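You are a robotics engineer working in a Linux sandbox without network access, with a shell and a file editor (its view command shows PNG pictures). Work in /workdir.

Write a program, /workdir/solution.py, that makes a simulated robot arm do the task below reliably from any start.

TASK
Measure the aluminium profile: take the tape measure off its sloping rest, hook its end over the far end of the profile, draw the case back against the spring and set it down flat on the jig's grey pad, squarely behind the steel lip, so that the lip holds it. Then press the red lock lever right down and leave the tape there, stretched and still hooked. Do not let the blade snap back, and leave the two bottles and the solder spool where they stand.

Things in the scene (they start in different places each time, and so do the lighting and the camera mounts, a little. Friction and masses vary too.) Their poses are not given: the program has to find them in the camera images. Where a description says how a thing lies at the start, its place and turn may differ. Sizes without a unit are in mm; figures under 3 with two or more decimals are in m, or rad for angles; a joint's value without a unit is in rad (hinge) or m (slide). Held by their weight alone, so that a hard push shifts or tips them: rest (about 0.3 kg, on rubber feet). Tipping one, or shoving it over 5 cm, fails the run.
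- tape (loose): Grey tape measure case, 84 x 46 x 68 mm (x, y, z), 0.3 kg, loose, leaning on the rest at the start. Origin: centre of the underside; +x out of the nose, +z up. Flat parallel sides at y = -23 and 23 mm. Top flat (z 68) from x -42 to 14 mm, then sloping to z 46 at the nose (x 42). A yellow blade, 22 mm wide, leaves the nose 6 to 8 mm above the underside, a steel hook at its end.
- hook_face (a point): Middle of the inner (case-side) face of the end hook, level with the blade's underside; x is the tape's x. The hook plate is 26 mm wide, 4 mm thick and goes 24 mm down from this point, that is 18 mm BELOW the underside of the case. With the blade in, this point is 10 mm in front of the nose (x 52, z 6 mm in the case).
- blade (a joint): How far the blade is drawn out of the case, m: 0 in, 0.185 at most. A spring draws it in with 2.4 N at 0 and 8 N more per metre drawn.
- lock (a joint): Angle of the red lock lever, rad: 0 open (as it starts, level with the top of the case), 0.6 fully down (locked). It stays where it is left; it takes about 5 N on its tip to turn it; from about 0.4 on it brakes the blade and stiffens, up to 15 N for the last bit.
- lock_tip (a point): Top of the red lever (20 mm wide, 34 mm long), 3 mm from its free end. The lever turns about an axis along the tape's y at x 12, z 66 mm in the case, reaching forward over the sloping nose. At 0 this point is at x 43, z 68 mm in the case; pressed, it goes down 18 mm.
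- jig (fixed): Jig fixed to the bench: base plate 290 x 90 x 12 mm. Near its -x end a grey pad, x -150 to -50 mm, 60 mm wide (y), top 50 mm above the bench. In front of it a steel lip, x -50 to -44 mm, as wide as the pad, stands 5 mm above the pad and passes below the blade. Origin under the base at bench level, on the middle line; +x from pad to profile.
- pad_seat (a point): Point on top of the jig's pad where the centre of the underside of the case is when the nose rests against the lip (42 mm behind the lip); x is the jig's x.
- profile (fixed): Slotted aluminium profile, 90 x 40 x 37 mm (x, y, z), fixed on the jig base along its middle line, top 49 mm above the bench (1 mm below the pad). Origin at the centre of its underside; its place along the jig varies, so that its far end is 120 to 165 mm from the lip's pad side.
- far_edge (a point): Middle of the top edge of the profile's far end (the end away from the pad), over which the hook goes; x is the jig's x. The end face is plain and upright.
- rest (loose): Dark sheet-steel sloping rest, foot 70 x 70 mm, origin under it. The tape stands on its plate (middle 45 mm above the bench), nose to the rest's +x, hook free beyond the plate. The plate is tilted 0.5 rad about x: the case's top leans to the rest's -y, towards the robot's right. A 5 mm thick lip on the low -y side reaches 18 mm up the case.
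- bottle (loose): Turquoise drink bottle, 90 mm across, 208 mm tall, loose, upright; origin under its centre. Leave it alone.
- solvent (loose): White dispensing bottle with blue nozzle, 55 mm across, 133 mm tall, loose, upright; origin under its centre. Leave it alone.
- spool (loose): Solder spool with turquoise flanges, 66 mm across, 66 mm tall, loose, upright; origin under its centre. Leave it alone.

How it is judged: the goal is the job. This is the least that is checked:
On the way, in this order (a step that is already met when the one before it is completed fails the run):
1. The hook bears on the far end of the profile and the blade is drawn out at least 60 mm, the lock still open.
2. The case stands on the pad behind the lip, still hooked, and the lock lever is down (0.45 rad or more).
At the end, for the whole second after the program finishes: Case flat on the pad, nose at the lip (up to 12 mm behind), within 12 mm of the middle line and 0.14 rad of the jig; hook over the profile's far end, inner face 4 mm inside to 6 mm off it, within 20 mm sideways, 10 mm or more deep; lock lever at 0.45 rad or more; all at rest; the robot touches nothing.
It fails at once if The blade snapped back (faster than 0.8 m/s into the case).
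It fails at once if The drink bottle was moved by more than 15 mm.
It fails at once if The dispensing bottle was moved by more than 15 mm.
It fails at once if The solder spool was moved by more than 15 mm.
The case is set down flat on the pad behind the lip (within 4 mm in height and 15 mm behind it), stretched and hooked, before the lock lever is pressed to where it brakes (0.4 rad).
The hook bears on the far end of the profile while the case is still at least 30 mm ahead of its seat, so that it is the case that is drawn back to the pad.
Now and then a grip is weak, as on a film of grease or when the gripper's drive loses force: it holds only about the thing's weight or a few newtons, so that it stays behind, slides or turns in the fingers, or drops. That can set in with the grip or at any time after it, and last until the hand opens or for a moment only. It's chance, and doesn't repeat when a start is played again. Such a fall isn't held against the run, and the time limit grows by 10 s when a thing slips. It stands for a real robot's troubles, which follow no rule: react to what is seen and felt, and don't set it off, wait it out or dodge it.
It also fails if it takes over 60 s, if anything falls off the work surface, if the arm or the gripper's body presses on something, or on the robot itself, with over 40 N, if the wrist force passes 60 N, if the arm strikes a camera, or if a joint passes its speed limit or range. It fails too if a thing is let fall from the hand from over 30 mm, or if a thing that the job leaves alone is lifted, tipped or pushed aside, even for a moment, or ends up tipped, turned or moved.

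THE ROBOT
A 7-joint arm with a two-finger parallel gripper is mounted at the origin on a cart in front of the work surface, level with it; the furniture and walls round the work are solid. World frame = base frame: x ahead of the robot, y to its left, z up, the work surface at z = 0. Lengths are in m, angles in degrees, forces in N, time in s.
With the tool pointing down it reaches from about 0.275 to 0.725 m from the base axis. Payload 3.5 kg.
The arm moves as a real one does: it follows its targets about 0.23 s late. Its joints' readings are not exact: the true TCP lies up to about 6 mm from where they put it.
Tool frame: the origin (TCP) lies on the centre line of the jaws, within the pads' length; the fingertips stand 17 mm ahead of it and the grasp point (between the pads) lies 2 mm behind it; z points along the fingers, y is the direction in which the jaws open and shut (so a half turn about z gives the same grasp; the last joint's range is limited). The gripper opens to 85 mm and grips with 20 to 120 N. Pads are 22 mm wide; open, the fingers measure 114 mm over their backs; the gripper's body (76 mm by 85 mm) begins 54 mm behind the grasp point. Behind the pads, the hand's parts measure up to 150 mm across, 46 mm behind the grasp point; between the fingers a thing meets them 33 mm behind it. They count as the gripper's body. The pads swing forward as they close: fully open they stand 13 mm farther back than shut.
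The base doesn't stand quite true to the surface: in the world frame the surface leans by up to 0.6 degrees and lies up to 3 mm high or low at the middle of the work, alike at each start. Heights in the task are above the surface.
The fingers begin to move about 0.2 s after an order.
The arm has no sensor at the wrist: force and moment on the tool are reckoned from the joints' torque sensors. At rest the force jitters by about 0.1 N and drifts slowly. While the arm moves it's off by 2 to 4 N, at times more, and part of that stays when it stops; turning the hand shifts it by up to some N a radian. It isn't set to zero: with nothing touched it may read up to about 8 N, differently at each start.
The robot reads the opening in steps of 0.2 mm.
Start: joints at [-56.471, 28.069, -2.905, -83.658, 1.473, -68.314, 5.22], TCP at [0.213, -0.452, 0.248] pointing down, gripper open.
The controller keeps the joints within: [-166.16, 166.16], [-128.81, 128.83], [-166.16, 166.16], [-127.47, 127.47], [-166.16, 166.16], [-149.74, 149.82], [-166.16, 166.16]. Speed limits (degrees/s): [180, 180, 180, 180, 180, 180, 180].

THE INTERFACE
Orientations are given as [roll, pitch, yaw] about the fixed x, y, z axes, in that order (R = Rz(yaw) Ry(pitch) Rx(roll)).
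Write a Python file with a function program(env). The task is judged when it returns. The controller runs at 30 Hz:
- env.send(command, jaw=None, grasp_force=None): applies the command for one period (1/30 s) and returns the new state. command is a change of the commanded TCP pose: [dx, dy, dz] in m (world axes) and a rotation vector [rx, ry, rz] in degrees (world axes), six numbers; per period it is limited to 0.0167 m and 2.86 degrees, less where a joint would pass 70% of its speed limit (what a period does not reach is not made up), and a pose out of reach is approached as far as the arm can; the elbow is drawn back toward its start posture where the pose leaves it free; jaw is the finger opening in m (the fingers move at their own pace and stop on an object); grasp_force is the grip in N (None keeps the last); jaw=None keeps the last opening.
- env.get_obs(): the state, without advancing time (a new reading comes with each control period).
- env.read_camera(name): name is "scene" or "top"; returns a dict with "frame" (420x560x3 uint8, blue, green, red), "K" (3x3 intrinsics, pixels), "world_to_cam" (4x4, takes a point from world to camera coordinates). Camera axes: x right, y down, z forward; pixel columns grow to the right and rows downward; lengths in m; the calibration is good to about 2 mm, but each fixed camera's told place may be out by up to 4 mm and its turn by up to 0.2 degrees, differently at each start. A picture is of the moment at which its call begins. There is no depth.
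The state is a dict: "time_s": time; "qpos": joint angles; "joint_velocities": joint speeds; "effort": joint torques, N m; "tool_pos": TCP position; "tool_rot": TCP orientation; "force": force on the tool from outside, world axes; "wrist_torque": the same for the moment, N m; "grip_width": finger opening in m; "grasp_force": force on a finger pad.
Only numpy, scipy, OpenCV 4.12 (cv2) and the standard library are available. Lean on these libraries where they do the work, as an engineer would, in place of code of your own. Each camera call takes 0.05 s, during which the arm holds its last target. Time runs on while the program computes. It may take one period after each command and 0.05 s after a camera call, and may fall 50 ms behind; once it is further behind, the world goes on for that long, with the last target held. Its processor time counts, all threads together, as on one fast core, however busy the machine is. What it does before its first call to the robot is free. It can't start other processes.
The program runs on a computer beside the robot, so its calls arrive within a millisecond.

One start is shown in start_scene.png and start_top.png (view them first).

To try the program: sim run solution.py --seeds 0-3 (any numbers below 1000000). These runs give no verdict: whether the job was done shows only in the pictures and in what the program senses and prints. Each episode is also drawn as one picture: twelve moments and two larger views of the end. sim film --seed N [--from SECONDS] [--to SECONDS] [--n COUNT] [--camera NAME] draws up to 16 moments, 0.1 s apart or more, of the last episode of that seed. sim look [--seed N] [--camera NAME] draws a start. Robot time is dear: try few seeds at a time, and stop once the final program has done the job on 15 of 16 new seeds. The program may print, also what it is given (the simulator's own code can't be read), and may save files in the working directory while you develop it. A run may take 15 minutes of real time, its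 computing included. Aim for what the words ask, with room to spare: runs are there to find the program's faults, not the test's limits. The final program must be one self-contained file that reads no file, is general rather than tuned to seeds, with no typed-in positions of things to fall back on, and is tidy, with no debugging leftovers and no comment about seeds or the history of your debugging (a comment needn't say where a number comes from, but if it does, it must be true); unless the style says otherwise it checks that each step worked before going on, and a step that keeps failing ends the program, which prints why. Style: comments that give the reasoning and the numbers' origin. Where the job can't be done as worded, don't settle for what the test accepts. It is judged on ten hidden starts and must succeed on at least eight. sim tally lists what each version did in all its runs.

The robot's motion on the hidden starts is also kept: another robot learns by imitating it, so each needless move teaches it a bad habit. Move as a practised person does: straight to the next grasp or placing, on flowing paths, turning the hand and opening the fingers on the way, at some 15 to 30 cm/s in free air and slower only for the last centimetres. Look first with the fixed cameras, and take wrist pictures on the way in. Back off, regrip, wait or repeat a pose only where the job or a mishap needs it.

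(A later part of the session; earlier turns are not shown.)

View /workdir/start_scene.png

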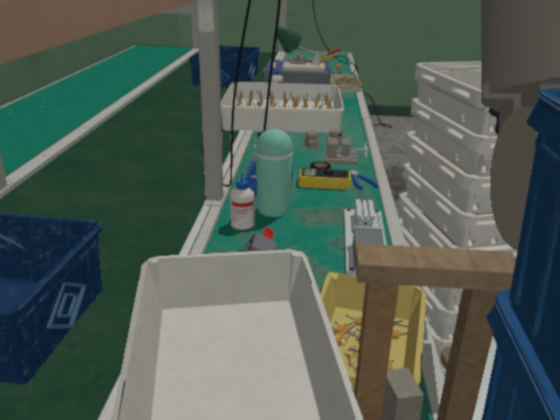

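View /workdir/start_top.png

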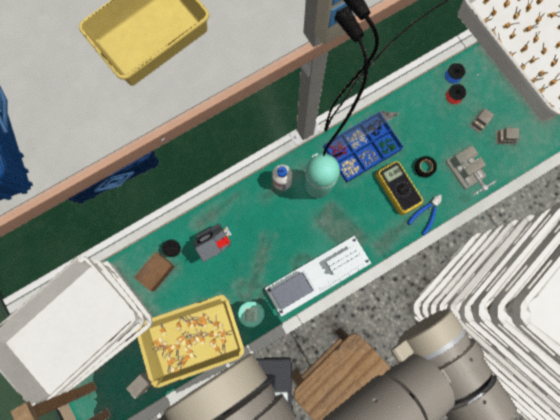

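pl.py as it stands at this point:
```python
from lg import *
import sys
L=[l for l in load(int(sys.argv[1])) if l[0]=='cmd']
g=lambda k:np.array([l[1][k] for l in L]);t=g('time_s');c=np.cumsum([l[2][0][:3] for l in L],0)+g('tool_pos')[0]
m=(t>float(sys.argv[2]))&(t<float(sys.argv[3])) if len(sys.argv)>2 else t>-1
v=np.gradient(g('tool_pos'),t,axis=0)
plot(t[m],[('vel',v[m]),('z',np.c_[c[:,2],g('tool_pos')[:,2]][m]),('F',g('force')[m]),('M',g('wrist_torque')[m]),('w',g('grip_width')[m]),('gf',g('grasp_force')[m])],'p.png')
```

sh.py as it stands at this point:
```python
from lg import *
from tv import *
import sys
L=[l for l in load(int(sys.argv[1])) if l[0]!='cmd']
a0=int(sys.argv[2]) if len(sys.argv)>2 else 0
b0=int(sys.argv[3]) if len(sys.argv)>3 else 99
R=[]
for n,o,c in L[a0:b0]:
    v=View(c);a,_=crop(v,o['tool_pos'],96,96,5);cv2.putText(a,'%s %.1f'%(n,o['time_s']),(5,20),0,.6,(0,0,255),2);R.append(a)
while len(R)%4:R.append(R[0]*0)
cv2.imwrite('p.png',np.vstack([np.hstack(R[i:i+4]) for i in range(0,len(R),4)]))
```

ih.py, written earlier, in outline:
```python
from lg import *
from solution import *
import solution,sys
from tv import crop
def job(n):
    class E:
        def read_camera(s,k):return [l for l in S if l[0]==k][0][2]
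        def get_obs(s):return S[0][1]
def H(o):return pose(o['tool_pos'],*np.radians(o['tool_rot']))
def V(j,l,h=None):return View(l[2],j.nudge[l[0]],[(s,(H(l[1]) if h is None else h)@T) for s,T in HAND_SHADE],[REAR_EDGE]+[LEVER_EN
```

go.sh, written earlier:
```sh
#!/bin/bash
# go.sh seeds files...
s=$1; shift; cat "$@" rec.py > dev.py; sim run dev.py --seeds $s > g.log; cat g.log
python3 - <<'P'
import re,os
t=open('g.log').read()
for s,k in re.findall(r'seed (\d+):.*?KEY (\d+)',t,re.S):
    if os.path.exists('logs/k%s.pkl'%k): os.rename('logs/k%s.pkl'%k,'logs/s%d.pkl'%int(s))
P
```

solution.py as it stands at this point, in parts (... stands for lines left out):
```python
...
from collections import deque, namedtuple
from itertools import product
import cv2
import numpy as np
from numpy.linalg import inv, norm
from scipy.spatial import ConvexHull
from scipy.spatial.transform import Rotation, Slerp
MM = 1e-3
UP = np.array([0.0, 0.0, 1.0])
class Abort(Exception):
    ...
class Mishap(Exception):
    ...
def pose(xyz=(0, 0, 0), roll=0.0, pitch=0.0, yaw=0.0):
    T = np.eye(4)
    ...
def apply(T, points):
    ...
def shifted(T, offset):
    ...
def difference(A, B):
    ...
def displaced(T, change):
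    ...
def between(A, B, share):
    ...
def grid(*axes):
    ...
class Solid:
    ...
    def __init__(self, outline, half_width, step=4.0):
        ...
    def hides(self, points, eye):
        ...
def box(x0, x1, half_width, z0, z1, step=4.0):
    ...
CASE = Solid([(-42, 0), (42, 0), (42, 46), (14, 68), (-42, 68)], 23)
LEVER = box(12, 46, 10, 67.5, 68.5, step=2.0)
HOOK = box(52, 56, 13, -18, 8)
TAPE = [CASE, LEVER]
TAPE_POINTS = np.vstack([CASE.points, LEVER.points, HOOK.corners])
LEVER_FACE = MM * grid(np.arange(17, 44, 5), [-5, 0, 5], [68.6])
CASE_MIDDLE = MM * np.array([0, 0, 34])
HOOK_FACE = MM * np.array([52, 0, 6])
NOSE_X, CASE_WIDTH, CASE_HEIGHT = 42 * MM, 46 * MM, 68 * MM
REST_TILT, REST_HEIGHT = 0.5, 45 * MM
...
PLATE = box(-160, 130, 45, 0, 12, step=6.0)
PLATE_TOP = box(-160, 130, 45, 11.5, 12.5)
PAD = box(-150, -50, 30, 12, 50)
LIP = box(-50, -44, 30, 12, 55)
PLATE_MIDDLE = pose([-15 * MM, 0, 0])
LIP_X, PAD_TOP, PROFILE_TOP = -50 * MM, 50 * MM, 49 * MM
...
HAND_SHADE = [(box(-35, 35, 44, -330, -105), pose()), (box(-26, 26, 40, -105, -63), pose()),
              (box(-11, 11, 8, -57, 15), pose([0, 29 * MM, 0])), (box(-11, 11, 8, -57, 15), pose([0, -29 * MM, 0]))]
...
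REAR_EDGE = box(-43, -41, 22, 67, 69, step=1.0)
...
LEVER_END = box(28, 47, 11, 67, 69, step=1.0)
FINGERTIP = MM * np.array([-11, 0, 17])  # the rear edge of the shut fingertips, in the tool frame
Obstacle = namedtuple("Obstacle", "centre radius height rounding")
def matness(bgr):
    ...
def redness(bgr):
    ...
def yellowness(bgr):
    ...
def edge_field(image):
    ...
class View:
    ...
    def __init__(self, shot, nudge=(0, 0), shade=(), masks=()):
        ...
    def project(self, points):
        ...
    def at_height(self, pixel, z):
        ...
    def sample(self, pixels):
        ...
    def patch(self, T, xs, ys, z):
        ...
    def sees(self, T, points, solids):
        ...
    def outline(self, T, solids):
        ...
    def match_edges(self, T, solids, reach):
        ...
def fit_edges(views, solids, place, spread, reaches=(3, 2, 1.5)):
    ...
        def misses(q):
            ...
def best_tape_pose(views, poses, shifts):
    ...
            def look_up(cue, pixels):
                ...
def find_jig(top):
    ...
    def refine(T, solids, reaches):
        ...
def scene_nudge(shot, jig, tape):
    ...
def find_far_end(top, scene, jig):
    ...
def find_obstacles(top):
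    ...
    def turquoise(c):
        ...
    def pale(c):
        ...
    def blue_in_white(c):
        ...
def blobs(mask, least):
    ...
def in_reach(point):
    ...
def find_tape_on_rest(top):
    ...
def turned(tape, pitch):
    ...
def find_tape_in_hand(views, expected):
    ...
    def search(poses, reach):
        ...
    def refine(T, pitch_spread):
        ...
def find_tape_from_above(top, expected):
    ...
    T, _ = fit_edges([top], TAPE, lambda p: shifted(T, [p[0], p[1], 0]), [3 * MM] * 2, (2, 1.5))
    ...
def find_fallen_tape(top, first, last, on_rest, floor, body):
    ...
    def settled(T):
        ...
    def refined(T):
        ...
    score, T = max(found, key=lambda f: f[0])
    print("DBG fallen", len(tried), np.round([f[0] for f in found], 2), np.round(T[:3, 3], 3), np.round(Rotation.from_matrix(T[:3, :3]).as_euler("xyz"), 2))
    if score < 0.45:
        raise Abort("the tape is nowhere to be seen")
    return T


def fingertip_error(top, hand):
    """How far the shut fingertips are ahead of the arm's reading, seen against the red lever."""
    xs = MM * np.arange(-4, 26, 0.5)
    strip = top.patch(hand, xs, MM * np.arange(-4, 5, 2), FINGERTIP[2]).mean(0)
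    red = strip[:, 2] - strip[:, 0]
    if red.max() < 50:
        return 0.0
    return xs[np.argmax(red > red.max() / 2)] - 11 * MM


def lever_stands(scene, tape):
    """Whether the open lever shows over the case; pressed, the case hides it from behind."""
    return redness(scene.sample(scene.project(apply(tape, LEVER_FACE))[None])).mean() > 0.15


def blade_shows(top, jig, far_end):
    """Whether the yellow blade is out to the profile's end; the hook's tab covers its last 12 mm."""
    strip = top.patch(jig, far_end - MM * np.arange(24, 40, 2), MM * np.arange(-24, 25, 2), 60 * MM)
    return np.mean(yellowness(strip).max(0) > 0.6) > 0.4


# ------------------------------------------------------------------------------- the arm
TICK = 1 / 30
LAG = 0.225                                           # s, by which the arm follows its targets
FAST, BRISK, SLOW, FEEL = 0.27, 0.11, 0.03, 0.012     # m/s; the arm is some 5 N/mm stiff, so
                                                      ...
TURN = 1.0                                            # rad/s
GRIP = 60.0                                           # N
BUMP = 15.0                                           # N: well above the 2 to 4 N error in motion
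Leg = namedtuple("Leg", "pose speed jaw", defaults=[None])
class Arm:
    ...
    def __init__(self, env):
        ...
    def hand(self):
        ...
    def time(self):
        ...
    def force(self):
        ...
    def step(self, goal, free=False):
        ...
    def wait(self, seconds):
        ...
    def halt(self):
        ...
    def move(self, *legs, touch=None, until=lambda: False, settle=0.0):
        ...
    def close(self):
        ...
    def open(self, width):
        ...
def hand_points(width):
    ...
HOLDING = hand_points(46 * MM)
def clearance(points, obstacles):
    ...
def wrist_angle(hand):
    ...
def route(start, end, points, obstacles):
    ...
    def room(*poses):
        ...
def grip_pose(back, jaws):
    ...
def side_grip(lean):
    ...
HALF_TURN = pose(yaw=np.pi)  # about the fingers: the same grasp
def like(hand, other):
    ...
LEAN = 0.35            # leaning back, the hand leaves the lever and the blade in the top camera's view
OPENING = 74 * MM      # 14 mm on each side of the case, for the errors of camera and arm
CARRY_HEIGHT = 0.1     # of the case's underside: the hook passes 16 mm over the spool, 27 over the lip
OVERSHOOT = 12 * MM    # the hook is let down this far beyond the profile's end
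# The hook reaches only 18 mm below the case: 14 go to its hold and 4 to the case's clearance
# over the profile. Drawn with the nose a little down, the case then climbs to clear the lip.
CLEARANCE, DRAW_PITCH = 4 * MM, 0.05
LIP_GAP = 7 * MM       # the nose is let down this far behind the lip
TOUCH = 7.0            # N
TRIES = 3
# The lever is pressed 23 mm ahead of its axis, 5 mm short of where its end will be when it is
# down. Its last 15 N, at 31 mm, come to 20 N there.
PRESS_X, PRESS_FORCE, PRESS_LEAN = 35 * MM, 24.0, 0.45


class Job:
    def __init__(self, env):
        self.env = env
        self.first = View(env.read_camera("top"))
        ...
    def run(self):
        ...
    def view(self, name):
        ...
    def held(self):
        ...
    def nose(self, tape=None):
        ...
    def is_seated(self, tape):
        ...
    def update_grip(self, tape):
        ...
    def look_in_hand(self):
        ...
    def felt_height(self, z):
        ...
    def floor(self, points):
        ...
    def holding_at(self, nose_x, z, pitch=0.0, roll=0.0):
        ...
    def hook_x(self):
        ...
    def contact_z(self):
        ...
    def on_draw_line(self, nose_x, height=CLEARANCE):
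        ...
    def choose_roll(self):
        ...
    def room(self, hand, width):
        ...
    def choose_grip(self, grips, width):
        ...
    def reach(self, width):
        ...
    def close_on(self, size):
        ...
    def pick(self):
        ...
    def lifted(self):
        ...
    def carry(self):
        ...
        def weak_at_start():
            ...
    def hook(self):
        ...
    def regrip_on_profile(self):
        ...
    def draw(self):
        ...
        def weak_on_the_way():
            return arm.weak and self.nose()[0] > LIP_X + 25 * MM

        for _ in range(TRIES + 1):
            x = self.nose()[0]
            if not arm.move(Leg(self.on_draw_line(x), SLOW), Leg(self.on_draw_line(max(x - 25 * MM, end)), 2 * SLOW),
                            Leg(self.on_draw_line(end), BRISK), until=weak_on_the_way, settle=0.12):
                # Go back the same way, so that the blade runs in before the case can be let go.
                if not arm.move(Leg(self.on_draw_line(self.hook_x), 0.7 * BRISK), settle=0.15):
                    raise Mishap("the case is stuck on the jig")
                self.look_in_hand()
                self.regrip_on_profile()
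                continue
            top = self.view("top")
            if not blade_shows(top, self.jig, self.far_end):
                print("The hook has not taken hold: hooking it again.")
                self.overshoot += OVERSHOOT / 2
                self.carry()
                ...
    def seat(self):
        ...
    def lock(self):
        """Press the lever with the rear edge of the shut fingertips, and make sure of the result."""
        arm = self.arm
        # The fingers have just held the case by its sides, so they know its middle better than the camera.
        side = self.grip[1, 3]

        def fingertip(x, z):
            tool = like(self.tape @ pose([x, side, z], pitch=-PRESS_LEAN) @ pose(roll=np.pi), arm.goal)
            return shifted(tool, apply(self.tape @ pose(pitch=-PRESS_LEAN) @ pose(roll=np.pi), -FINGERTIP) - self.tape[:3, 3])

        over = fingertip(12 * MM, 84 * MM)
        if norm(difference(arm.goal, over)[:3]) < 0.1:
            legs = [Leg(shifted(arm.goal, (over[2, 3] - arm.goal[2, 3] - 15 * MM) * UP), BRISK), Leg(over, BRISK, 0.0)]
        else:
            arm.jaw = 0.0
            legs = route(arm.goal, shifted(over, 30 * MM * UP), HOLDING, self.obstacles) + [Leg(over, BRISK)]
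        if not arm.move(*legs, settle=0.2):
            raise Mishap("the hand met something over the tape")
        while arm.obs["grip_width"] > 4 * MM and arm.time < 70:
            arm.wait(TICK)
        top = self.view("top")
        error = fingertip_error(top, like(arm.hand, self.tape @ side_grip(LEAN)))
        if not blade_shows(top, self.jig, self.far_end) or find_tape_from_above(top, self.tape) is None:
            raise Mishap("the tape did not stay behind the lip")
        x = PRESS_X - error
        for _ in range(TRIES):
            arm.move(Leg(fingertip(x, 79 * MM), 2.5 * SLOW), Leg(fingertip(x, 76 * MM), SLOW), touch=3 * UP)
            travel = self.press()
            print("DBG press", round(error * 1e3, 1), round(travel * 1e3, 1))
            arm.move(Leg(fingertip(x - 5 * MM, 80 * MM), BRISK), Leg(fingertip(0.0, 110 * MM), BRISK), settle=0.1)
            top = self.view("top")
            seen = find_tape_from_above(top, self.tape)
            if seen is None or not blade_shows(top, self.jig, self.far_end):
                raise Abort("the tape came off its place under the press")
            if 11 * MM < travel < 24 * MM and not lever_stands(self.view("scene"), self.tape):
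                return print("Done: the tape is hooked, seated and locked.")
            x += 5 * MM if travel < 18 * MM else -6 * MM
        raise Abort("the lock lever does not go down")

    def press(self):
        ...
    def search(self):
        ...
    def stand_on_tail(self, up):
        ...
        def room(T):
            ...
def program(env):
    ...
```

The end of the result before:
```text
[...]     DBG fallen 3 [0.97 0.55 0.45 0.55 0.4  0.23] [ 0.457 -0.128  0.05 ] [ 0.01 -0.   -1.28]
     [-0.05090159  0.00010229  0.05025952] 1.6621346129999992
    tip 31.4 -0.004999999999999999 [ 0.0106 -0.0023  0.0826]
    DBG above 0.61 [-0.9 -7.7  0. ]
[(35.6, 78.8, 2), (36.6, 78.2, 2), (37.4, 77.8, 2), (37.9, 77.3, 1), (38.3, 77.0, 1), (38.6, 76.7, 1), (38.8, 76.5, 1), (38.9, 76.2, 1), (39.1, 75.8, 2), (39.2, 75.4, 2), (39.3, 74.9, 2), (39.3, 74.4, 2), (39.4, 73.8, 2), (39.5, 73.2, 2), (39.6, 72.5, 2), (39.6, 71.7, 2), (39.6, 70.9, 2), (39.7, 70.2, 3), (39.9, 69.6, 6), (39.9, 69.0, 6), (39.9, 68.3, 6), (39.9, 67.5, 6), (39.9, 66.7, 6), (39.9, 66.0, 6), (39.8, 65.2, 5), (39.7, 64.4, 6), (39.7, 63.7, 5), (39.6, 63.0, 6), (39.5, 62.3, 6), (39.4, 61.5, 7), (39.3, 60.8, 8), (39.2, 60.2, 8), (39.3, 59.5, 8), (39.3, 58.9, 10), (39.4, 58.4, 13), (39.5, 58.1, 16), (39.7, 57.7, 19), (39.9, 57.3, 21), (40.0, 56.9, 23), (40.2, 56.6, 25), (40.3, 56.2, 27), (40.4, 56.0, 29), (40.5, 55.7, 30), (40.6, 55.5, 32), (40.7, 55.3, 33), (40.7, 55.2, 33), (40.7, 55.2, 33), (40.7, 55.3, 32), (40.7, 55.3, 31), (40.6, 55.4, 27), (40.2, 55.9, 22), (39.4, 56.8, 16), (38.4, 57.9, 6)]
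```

```bash
cd /workdir; cat > probe.py <<'E'

_lock=Job.lock
def lock(self):
    _lock(self); arm=self.arm
    F=lambda x,z:self.tape@pose([x,self.grip[1,3],z],pitch=-PRESS_LEAN)@pose(roll=np.pi)@pose(-FINGERTIP)
    for x in (8,22,27,32,37,42,46,50,54):
        z0=min(76,76-(x-24)*.6)*MM
        arm.move(Leg(shifted(arm.goal,.004*UP),BRISK),Leg(F(x*MM,z0),.05),settle=.4);f0=arm.obs['force'][2]
        for k in range(100):
            arm.step(shifted(arm.goal,-UP*.007*TICK))
            if arm.obs['force'][2]-f0>3.5:break
        print('probe',x,np.round(apply(inv(self.tape)@arm.hand,FINGERTIP)*1e3,1))
        arm.halt()
Job.lock=lock
E
./go.sh 3,6 solution.py probe.py
```

```text
seed 3: ran (41.49 s, 0.33 s of it while the program computed)
  peaks (forces smoothed over 0.04 s; joint_speed as a share of its limit): {'wrist_N': 32.09, 'joint_speed': 0.35}
  printed:
    KEY 34027
    DBG rest 1.03
    DBG far 0.079 0.0
    DBG room 0.042623025571494395 -0.30501593322804305
    DBG near 0.89 [ 3.6 -3.1  3.7  0.  15.6  0. ]
    DBG grip 6.01 [ 4.4 -3.1  3.7  0.   0.  -0. ] False
    DBG stop 7.83 True False [-1.8  0.7 10.4]
    DBG felt [85.2 -2.  51.5] 0.049
    DBG above 0.96 [-3.2  0.8 -0.2]
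    DBG grip 10.19 [-3.2  0.8 -0.2  0.  -0.  -0. ] False
    DBG stop 11.41 False False [-4.8  6.9  1.6]
    DBG lip True [-51.1  -1.2  50.8] [-4.8  6.9  1.6]
    DBG stop 12.38 True False [-3.6  1.2 11.7]
    DBG pad [-51.   -2.   49.8]
    DBG felt [-51.   -2.   49.8] 0.05
    DBG above 0.58 [-0.8 -4.7  0. ]
    DBG press -1.5 12.5
    DBG above 0.7 [-6.4 -1.9  0. ]
    Done: the tape is hooked, seated and locked.
    probe 8 [ 8.   2.3 70.3]
    probe 22 [22.2  2.7 65.8]
    probe 27 [27.5  3.  61.6]
    probe 32 [32.3  2.9 59.3]
    probe 37 [37.3  2.9 59.3]
    probe 42 [42.4  2.9 59.3]
    probe 46 [46.6  3.2 59.3]
    probe 50 [50.5  3.  59.4]
    probe 54 [54.8  2.8 58.9]
seed 6: ran (43.2 s, 0.2 s of it while the program computed)
  peaks (forces smoothed over 0.04 s; joint_speed as a share of its limit): {'wrist_N': 29.06, 'joint_speed': 0.42}
  printed:
    KEY 44882
    DBG rest 1.0
    DBG far 0.11800000000000001 0.0
    DBG room 0.042623025571494395 -0.1807362304451511
    DBG near 0.89 [-1.7 -1.   4.3  0.  30.4 -0. ]
    DBG grip 5.83 [ 0.  -1.2  5.   0.   0.1 -0. ] False
    DBG stop 7.53 True False [-0.8 -0.5  7.4]
    DBG felt [123.9  -2.4  52.4] 0.049
    DBG above 0.95 [-0.3 -0.4 -0. ]
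    DBG grip 10.23 [-0.3 -0.4 -0.  -0.  -0.  -0. ] False
    DBG stop 11.48 False False [-2.3  6.9  3.1]
    DBG lip True [-51.5  -1.4  50.7] [-2.3  6.9  3.1]
    DBG stop 12.45 True False [-2.6  0.6 13. ]
    DBG pad [-52.   -0.   49.4]
    DBG felt [-52.   -0.   49.4] 0.05
    DBG above 0.67 [-1.2 -2.4  0. ]
    DBG press -3.0 13.7
    DBG above 0.76 [-1.  -2.7  0. ]
    Done: the tape is hooked, seated and locked.
    probe 8 [ 8.2  1.4 69.5]
    probe 22 [22.1  1.9 64.5]
    probe 27 [27.5  1.9 60.6]
    probe 32 [32.4  1.7 58. ]
    probe 37 [37.5  1.9 58.1]
    probe 42 [42.5  2.  58. ]
    probe 46 [46.6  2.2 58. ]
    probe 50 [50.7  3.1 58. ]
    probe 54 [54.7  2.2 58.1]
seed 3 drawn, picture: /workdir/pics/film_38_3.png
seed 6 drawn, picture: /workdir/pics/film_38_6.png
2 run
archived 1
```

```bash
cd /workdir; python3 pl.py 6 13 42; cp p.png p1.png; sim film --seed 6 --from 15 --to 41 --n 12 --camera top
```

View /workdir/p1.png

View /workdir/pics/film_38_6.png

```text
picture: /workdir/pics/part_0_6.png
```

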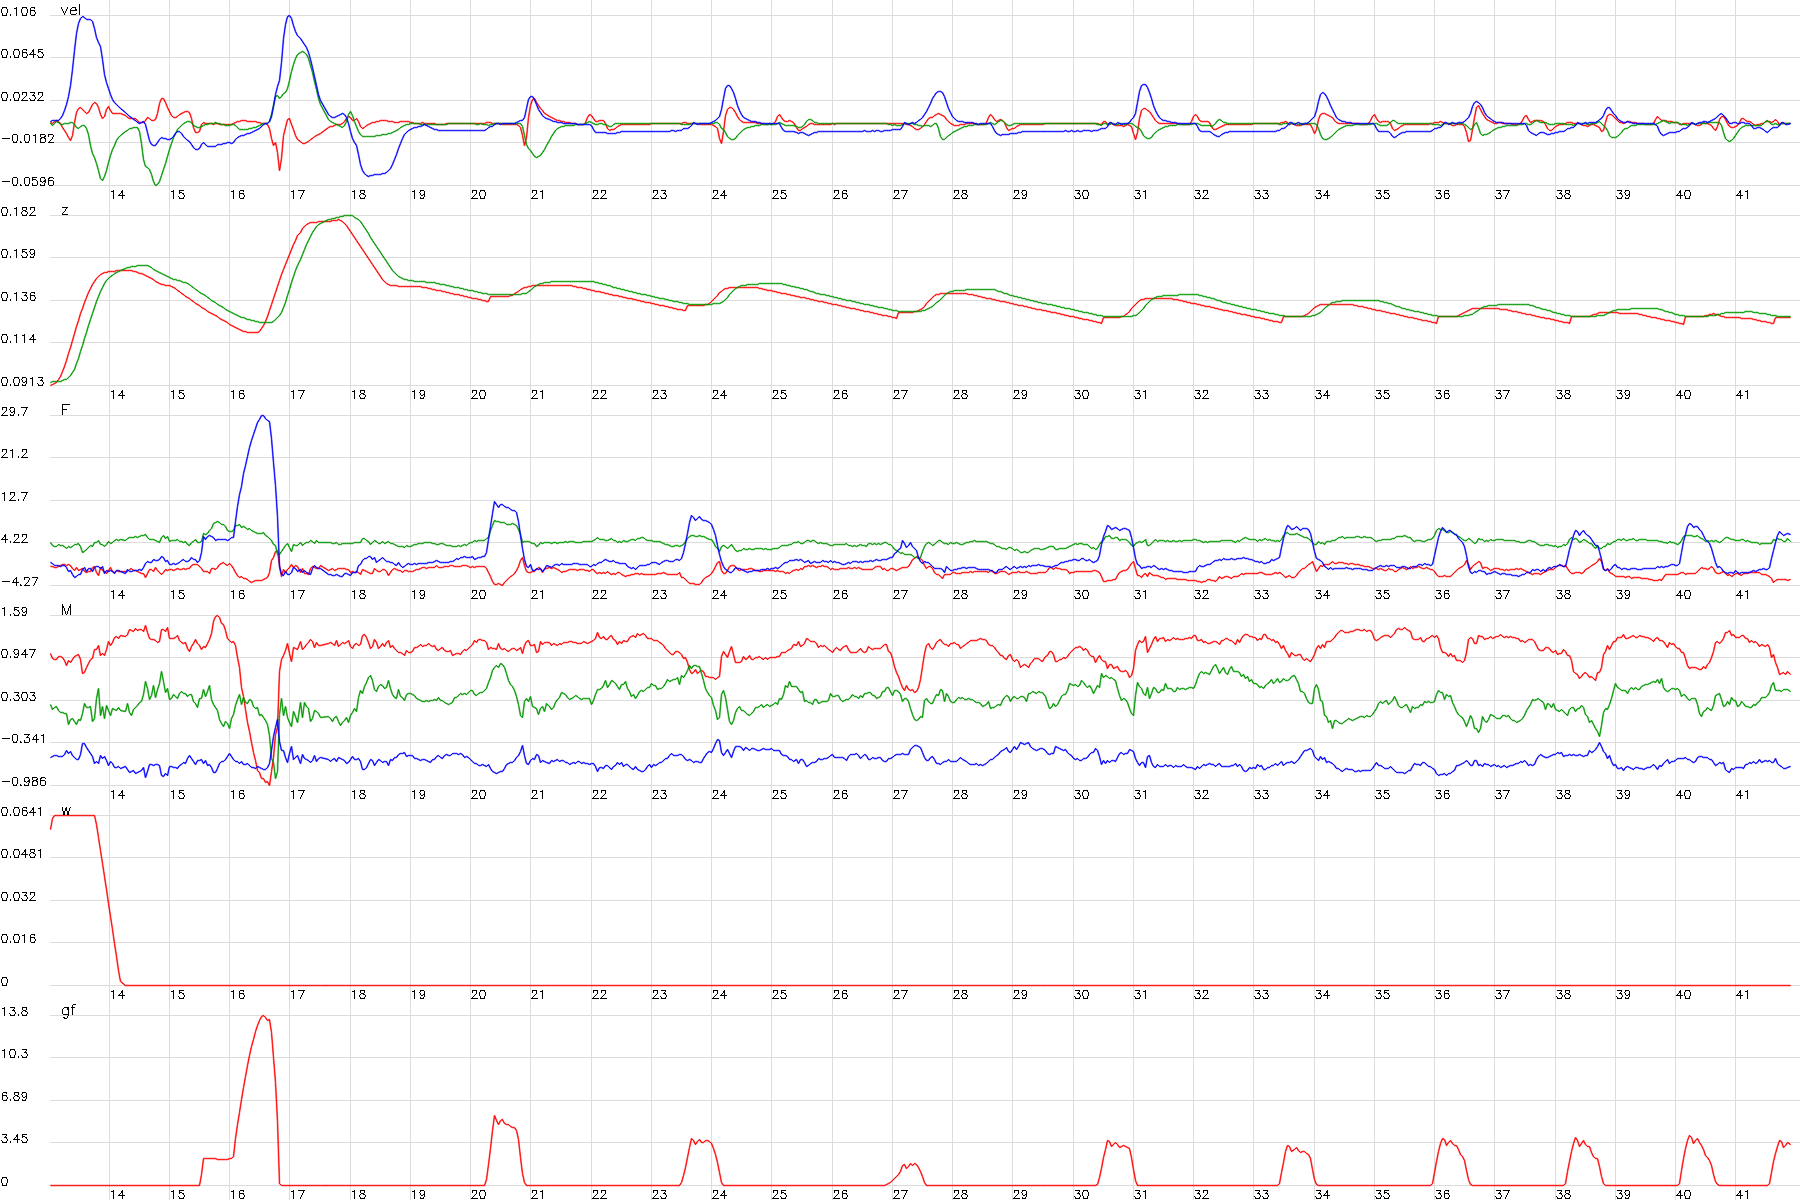

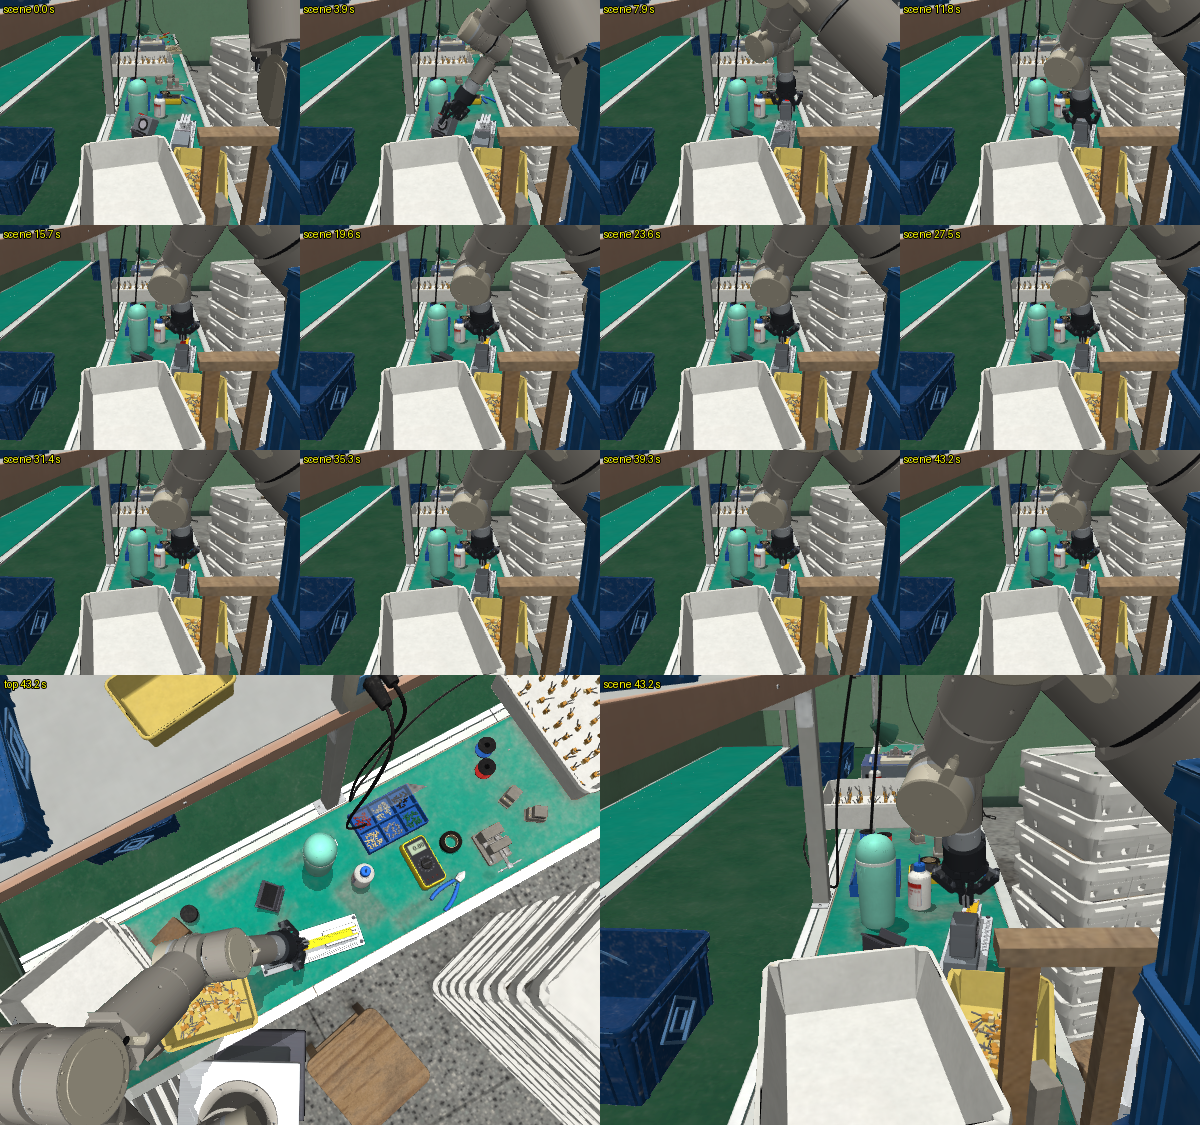

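```bash
cd /workdir; cat > probe.py <<'E'

_lock=Job.lock
def lock(self):
    _lock(self); arm=self.arm
    for y,lean,xs in ((0,.45,(10,14,18,22,26,30,34,54,58,62)),(20,.45,(10,16,22,28,34,46,54,58))):
      F=lambda x,z:self.tape@pose([x,self.grip[1,3]+y*MM,z],pitch=-lean)@pose(roll=np.pi)@pose(-FINGERTIP)
      z=.073
      arm.move(Leg(shifted(arm.goal,.025*UP*(y>0)),BRISK),Leg(F(xs[0]*MM,.08),.1))
      for x in xs:
        arm.move(Leg(F(x*MM,z),.04),settle=.2);f0=arm.obs['force'][2]
        for k in range(45):
            arm.step(shifted(arm.goal,-UP*.009*TICK))
            if arm.obs['force'][2]-f0>3.5:break
        p=apply(inv(self.tape)@arm.hand,FINGERTIP);z=p[2]+.0025
        print('probe',y,x,k,np.round(p*1e3,1),np.round(arm.force,1))
        if x in(34,54): self.view('top');self.view('scene')
        arm.step(shifted(arm.hand,.002*UP))
Job.lock=lock
E
./go.sh 6 solution.py probe.py | grep -v DBG; python3 sh.py 6 9
```

View /workdir/p.png

```text
seed 6: ran (54.06 s, 0.29 s of it while the program computed)
  peaks (forces smoothed over 0.04 s; joint_speed as a share of its limit): {'wrist_N': 27.65, 'joint_speed': 0.42}
  printed:
    KEY 44882
    The grip is weak: putting the tape back to grip it afresh.
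    Done: the tape is hooked, seated and locked.
    probe 0 10 17 [10.1  1.4 69.5] [-1.2  2.1  4.5]
    probe 0 14 20 [14.1  3.  68.6] [ 0.  -0.9  1.5]
    probe 0 18 26 [18.1  2.4 65.7] [-0.3 -0.2  4.5]
    probe 0 22 22 [22.3  3.1 64.5] [-0.3  0.3  4.4]
    probe 0 26 26 [26.6  2.4 62.2] [-0.6 -1.5  3.5]
    probe 0 30 29 [30.4  2.4 58.6] [0.2 0.5 4. ]
    probe 0 34 21 [34.5  3.2 57.9] [-2.5  1.9  5. ]
    probe 0 54 17 [54.2  3.2 58. ] [0.7 1.6 5. ]
    probe 0 58 18 [58.2  2.8 58.1] [0.1 1.5 3.6]
    probe 0 62 17 [62.2  2.9 58.3] [-1.   0.   3.3]
    probe 20 10 17 [ 9.8 21.5 69.6] [-0.6  2.4  5.9]
    probe 20 16 27 [16.  22.2 66.3] [-0.9 -1.4  2.7]
    probe 20 22 44 [22.  22.2 57.8] [ 0.8 -0.8 -0. ]
    probe 20 28 44 [28.  22.2 49.4] [0.4 0.  0.4]
    probe 20 34 24 [34.5 23.2 47.6] [0.2 0.4 4.6]
    probe 20 46 38 [46.  22.4 41.1] [ 0.7 -1.8  3.9]
    probe 20 54 44 [53.9 22.4 32.6] [ 1.3  0.3 -0.5]
    probe 20 58 44 [58.2 22.3 24.4] [-0.2 -0.3  1.9]
seed 6 drawn, picture: /workdir/pics/film_39_6.png
1 run
archived 2
```

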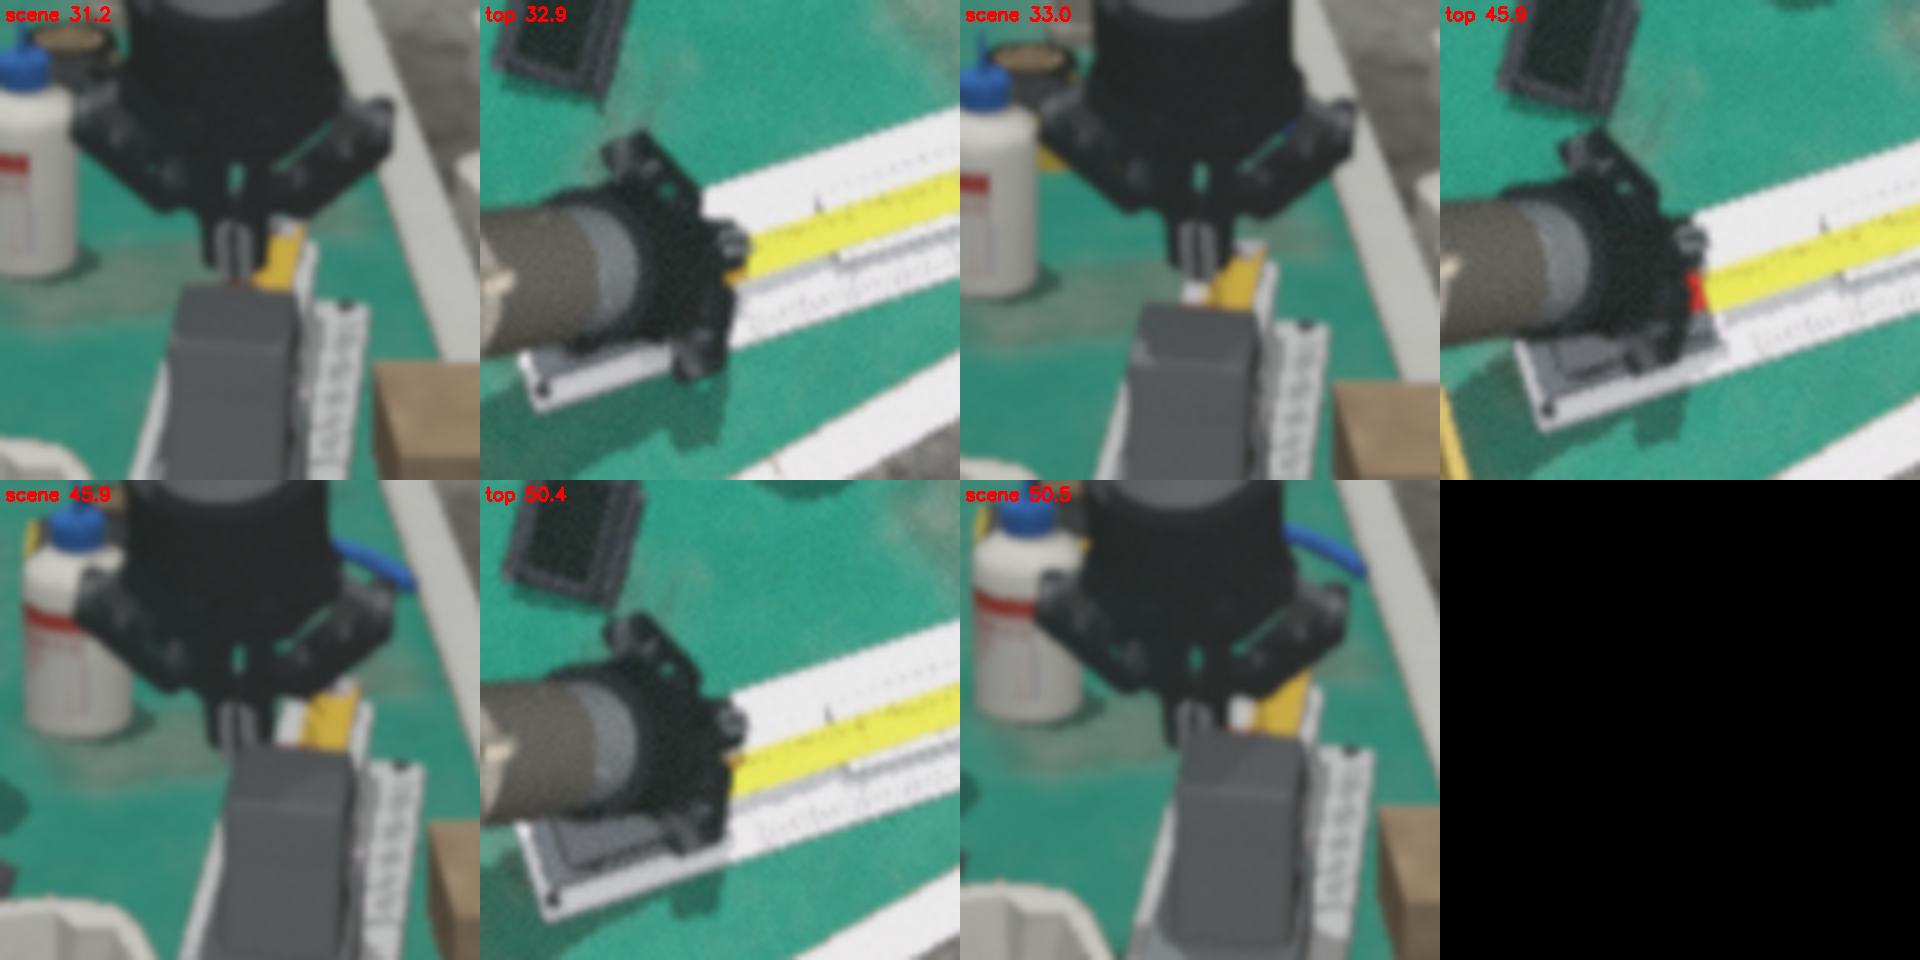

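```bash
cd /workdir; python3 - <<'E'
s=open('solution.py').read()
def cut(a,b,new):
    global s
    i=s.index(a);j=s.index(b,i) if b else len(s);s=s[:i]+new+s[j:]
def rep(a,b):
    global s
    assert a in s,a
    s=s.replace(a,b)
cut("# The lever is pressed 23","PRESS_X,","""# In front of the case the fingertips meet something firm 11 mm below its top, so the lever is
# pressed 17 mm from its axis, where 11.6 mm of travel turn it all the way. Its last 15 N, at
# 31 mm, come to 27 N there; the arm's lag adds some 5 N to the force at which the press ends.
""")
rep("35 * MM, 24.0, 0.45","29 * MM, 27.0, 0.45")
cut("def fingertip_error","def blade_shows",'''def fingertip_error(top, hand):
    """How far the shut fingertips are ahead of the arm's reading, seen against the red lever."""
    xs = MM * np.arange(-4, 26, 0.5)
    strip = top.patch(hand, xs, MM * np.arange(-4, 5, 2), FINGERTIP[2]).mean(0)
    red = strip[:, 2] - strip[:, 0]
    if red.max() < 50:
        raise Mishap("the lever is not under the fingertips")
    # The pads' front edge is 11 mm from their middle; in the picture it shows at about 8.
    return xs[np.argmax(red > red.max() / 2)] - 8 * MM


def lever_shows(view, tape):
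    """Whether there is red at the open lever's place: from above always, from behind until it is down."""
    return redness(view.sample(view.project(apply(tape, LEVER_FACE[6:15]))[None])).mean() > 0.2


''')
rep('''        error = fingertip_error(top, like(arm.hand, self.tape @ side_grip(LEAN)))
        if not blade_shows(top, self.jig, self.far_end) or find_tape_from_above(top, self.tape) is None:
            raise Mishap("the tape did not stay behind the lip")
''','''        if not blade_shows(top, self.jig, self.far_end):
            raise Mishap("the tape did not stay behind the lip")
        error = fingertip_error(top, like(arm.hand, self.tape @ side_grip(LEAN)))
''')
rep('''            seen = find_tape_from_above(top, self.tape)
            if seen is None or not blade_shows(top, self.jig, self.far_end):''','''            if not (lever_shows(top, self.tape) and blade_shows(top, self.jig, self.far_end)):''')
rep("11 * MM < travel < 24 * MM and not lever_stands(","9 * MM < travel < 18 * MM and not lever_shows(")
rep("5 * MM if travel < 18 * MM else -6 * MM","4 * MM if travel < 12 * MM else -4 * MM")
open('solution.py','w').write(s)
E
cat > probe.py <<'E'

_lock=Job.lock
def lock(self):
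    _lock(self); arm=self.arm
    F=lambda x,z:self.tape@pose([x,self.grip[1,3],z],pitch=-PRESS_LEAN)@pose(roll=np.pi)@pose(-FINGERTIP)
    z=.075;xs=(4,20,24,28)
    arm.move(Leg(F(xs[0]*MM,.08),.1));P=[]
    for x in xs:
        arm.move(Leg(F(x*MM,z),.04),settle=.2);f0=arm.obs['force'][2]
        for k in range(65):
            arm.step(shifted(arm.goal,-UP*.008*TICK))
            if arm.obs['force'][2]-f0>3.5:break
        p=apply(inv(self.tape)@arm.hand,FINGERTIP);z=p[2]+.0025;P.append(p[[0,2]])
        arm.step(shifted(arm.hand,.002*UP))
    P=np.array(P)*1e3;print('probe',P.round(1).tolist(),np.arctan(np.polyfit(*P[1:].T,1)[0]))
Job.lock=lock
E
./go.sh 8,10,11,19 solution.py probe.py; cat > pc.py <<'E'
from ih import *
for n in map(int,sys.argv[1:]):
    j,L,S=job(n);C=[l[1] for l in L if l[0]=='cmd' and l[1]['grip_width']<.002]
    k=int(np.argmax([o['grasp_force'] for o in C]));f0=C[k-45]['force'][2]
    print(n,[(round(float(apply(inv(j.jig)@H(o),FINGERTIP)[2]*1e3-50),1),round(float(o['force'][2]-f0))) for o in C[k-38:k+1]])
E
python3 pc.py 8 10 11 19
```

```text
seed 8: stopped at 21.58 s: the force at the wrist passed 60 N (21.58 s, 0.3 s of it while the program computed)
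  peaks (forces smoothed over 0.04 s; joint_speed as a share of its limit): {'wrist_N': 60.06, 'joint_speed': 0.41}
  printed:
    KEY 58352
    DBG rest 1.05
    DBG far 0.079 0.0
    DBG room 0.042623025571494395 -0.7088318976580574
    DBG near 0.86 [-0.7 -3.   2.6  0.  75.8  0. ]
    DBG grip 5.7 [ 3.3 -2.8  1.1  0.   0.  -0. ] False
    DBG stop 7.87 True False [-1.3  2.   8.5]
    DBG felt [86.  -3.4 50.2] 0.049
    DBG above 1.0 [-1.7  0.6 -0.1]
    DBG grip 10.27 [-1.7  0.6 -0.1 -0.  -0.   0. ] False
    DBG stop 11.52 False False [-3.3  7.4  0.8]
    DBG lip True [-50.1  -1.   50.9] [-3.3  7.4  0.8]
    DBG stop 12.58 True False [-2.3  1.  13. ]
    DBG pad [-50.1  -1.4  48.2]
    DBG felt [-50.1  -1.4  48.2] 0.05
    DBG press -2.5 12.4
    Done: the tape is hooked, seated and locked.
    DBG stop 20.2 False True [-5.8 15.7 21.5]
    DBG stop 21.53 False True [-7.7 23.6 31.7]
seed 10: ran (18.14 s, 0.33 s of it while the program computed)
  peaks (forces smoothed over 0.04 s; joint_speed as a share of its limit): {'wrist_N': 48.22, 'joint_speed': 0.39}
  printed:
    KEY 75018
    DBG rest 1.05
    DBG far 0.096 0.0
    DBG room 0.04262302557149439 -0.4443002955969658
    DBG near 0.81 [ 0.1 -1.2  4.  -0.  22.8 -0. ]
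    DBG grip 6.06 [ 1.4 -1.3  4.1 -0.   0.1  0. ] False
    DBG stop 7.86 True False [-1.5  0.4  8.8]
    DBG felt [102.8  -3.3  51.7] 0.049
    DBG above 0.97 [-2.   0.5 -0.1]
    DBG grip 10.39 [-2.   0.5 -0.1  0.  -0.  -0. ] False
    DBG stop 11.68 False False [-1.9  7.7  3.2]
    DBG lip True [-50.5  -1.9  50.2] [-1.9  7.7  3.2]
    DBG stop 12.64 True False [-3.   1.2 13.5]
    DBG pad [-50.8  -0.6  49.5]
    DBG felt [-50.8  -0.6  49.5] 0.05
    DBG press -3.5 11.8
    DBG stop 16.52 False True [-6.7  7.2 45.5]
    Stopped: the tape came off its place under the press.
seed 11: ran (30.02 s, 0.3 s of it while the program computed)
  peaks (forces smoothed over 0.04 s; joint_speed as a share of its limit): {'wrist_N': 42.99, 'joint_speed': 0.52}
  printed:
    KEY 59161
    DBG rest 1.04
    DBG far 0.07 0.0
    DBG room 0.04262302557149439 -0.5906103112399056
    DBG near 0.78 [ 3.8 -7.2 -3.8 -0.  53.8  0. ]
    DBG grip 5.87 [ 7.  -7.2 -4.2 -0.   0.1  0. ] False
    The grip is not as it should be: gripping the tape afresh on the profile.
    DBG stop 9.1 True False [-0.2 -1.3  7.6]
    DBG above 1.04 [-3.4 -0.1  0. ]
    DBG above 0.96 [ 0.6 -0.4  0. ]
    DBG grip 13.42 [ 0.6 -0.4  0.  -0.   0.   0. ] False
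    DBG stop 14.17 False False [-2.9  3.2 12.4]
    DBG lip True [-55.9  -0.5  53.9] [-2.9  3.2 12.4]
    DBG stop 15.3 False False [-0.7  7.3  0.6]
    DBG lip True [-51.1  -1.3  54.6] [-0.7  7.3  0.6]
    DBG stop 16.23 True False [-2.3  1.7 13.8]
    DBG pad [-51.1  -1.2  54. ]
    DBG felt [-51.1  -1.2  54. ] 0.05
    DBG press -2.0 12.1
    Done: the tape is hooked, seated and locked.
    DBG stop 23.92 False True [-7.2 16.3 23.1]
    probe [[4.1, 69.5], [9.4, 69.4], [24.0, 64.0], [28.1, 62.1]] -0.3652645394157742
seed 19: ran (26.8 s, 0.3 s of it while the program computed)
  peaks (forces smoothed over 0.04 s; joint_speed as a share of its limit): {'wrist_N': 49.13, 'joint_speed': 0.36}
  printed:
    KEY 25641
    DBG rest 1.02
    DBG far 0.085 0.12
    DBG room 0.042623025571494395 -0.3629707626229039
    DBG near 0.79 [-3.9  1.5  1.5 -0.  12.2 -0. ]
    DBG grip 6.47 [-3.2  1.5  1.4 -0.   0.  -0. ] False
    DBG stop 8.53 True False [-2.8 -0.1  8. ]
    DBG felt [91.9 -2.7 50. ] 0.0514
    DBG above 0.97 [-1.2 -1.2  0.1]
    DBG grip 10.93 [-1.2 -1.2  0.1  0.  -0.  -0. ] False
    DBG stop 12.28 False False [-1.3  7.8  4. ]
    DBG lip True [-51.3  -0.1  50.3] [-1.3  7.8  4. ]
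    DBG stop 13.08 True False [-1.7  1.6  8.3]
    DBG pad [-51.6  -0.5  50.5]
    DBG felt [-51.6  -0.5  50.5] 0.05
    DBG press -7.5 12.1
    Done: the tape is hooked, seated and locked.
    DBG stop 20.8 False True [-7.3 19.  24.3]
    DBG stop 22.23 False True [-5.7 19.1 22.5]
    probe [[4.1, 70.6], [8.2, 72.0], [12.3, 70.6], [28.7, 65.2]] -0.3208200827922717
seed 8 drawn, picture: /workdir/pics/film_43_8.png
seed 10 drawn, picture: /workdir/pics/film_43_10.png
seed 11 drawn, picture: /workdir/pics/film_43_11.png
seed 19 drawn, picture: /workdir/pics/film_43_19.png
4 run
archived 3
8 [(72.2, 29), (72.6, 25), (72.5, 21), (72.2, 17), (71.9, 15), (71.7, 12), (71.5, 11), (71.2, 9), (71.1, 7), (71.0, 6), (70.9, 6), (70.8, 5), (70.8, 5), (70.7, 5), (70.7, 5), (70.7, 6), (70.7, 7), (70.6, 9), (70.5, 13), (70.5, 16), (70.4, 19), (70.3, 22), (70.3, 22), (70.4, 21), (70.4, 20), (70.4, 16), (70.4, 11), (70.5, 7), (70.6, 5), (70.6, 3), (70.6, 4), (70.8, 6), (71.1, 9), (71.5, 13), (71.8, 17), (72.3, 21), (72.8, 25), (72.7, 32), (72.7, 39)]
10 [(76.5, 1), (76.3, 1), (75.9, 1), (75.4, 1), (74.9, 0), (74.3, 0), (73.7, 1), (72.9, 1), (72.1, 1), (71.1, 1), (70.2, 3), (69.7, 8), (69.1, 7), (68.3, 8), (67.5, 9), (66.8, 9), (66.0, 9), (65.3, 9), (64.6, 9), (64.0, 9), (63.4, 10), (62.7, 11), (62.1, 11), (61.6, 13), (61.0, 14), (60.6, 15), (60.1, 14), (59.6, 15), (59.1, 17), (58.7, 17), (58.3, 17), (58.0, 23), (57.9, 29), (57.8, 33), (57.7, 38), (57.7, 41), (57.6, 45), (57.6, 47), (57.6, 48)]
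11 [(74.0, 0), (73.8, 0), (73.5, 0), (73.2, 0), (73.0, 0), (72.7, 0), (72.5, 0), (72.2, 0), (71.9, 0), (71.7, 0), (71.4, 0), (71.1, 0), (70.9, 0), (70.6, 0), (70.4, 0), (70.1, 0), (69.8, 1), (69.6, 3), (69.5, 5), (69.5, 8), (69.4, 10), (69.3, 12), (69.4, 11), (69.4, 10), (69.4, 11), (69.4, 9), (69.5, 6), (69.6, 4), (69.6, 4), (69.6, 3), (69.6, 6), (69.7, 7), (69.9, 10), (70.2, 14), (70.6, 18), (70.9, 23), (71.2, 28), (71.6, 33), (72.0, 38)]
19 [(74.8, 0), (74.7, 0), (74.5, 0), (74.3, 0), (74.0, 0), (73.7, 0), (73.5, 0), (73.2, 1), (72.9, 1), (72.7, 1), (72.4, 1), (72.2, 1), (71.9, 1), (71.6, 1), (71.4, 0), (71.1, 0), (70.8, 0), (70.6, 2), (70.6, 4), (70.5, 6), (70.4, 8), (70.4, 9), (70.5, 8), (70.5, 8), (70.4, 9), (70.4, 9), (70.4, 8), (70.5, 7), (70.5, 7), (70.5, 7), (70.4, 10), (70.5, 12), (70.6, 15), (70.8, 18), (71.3, 22), (71.7, 25), (72.0, 29), (72.4, 33), (72.8, 38)]
```

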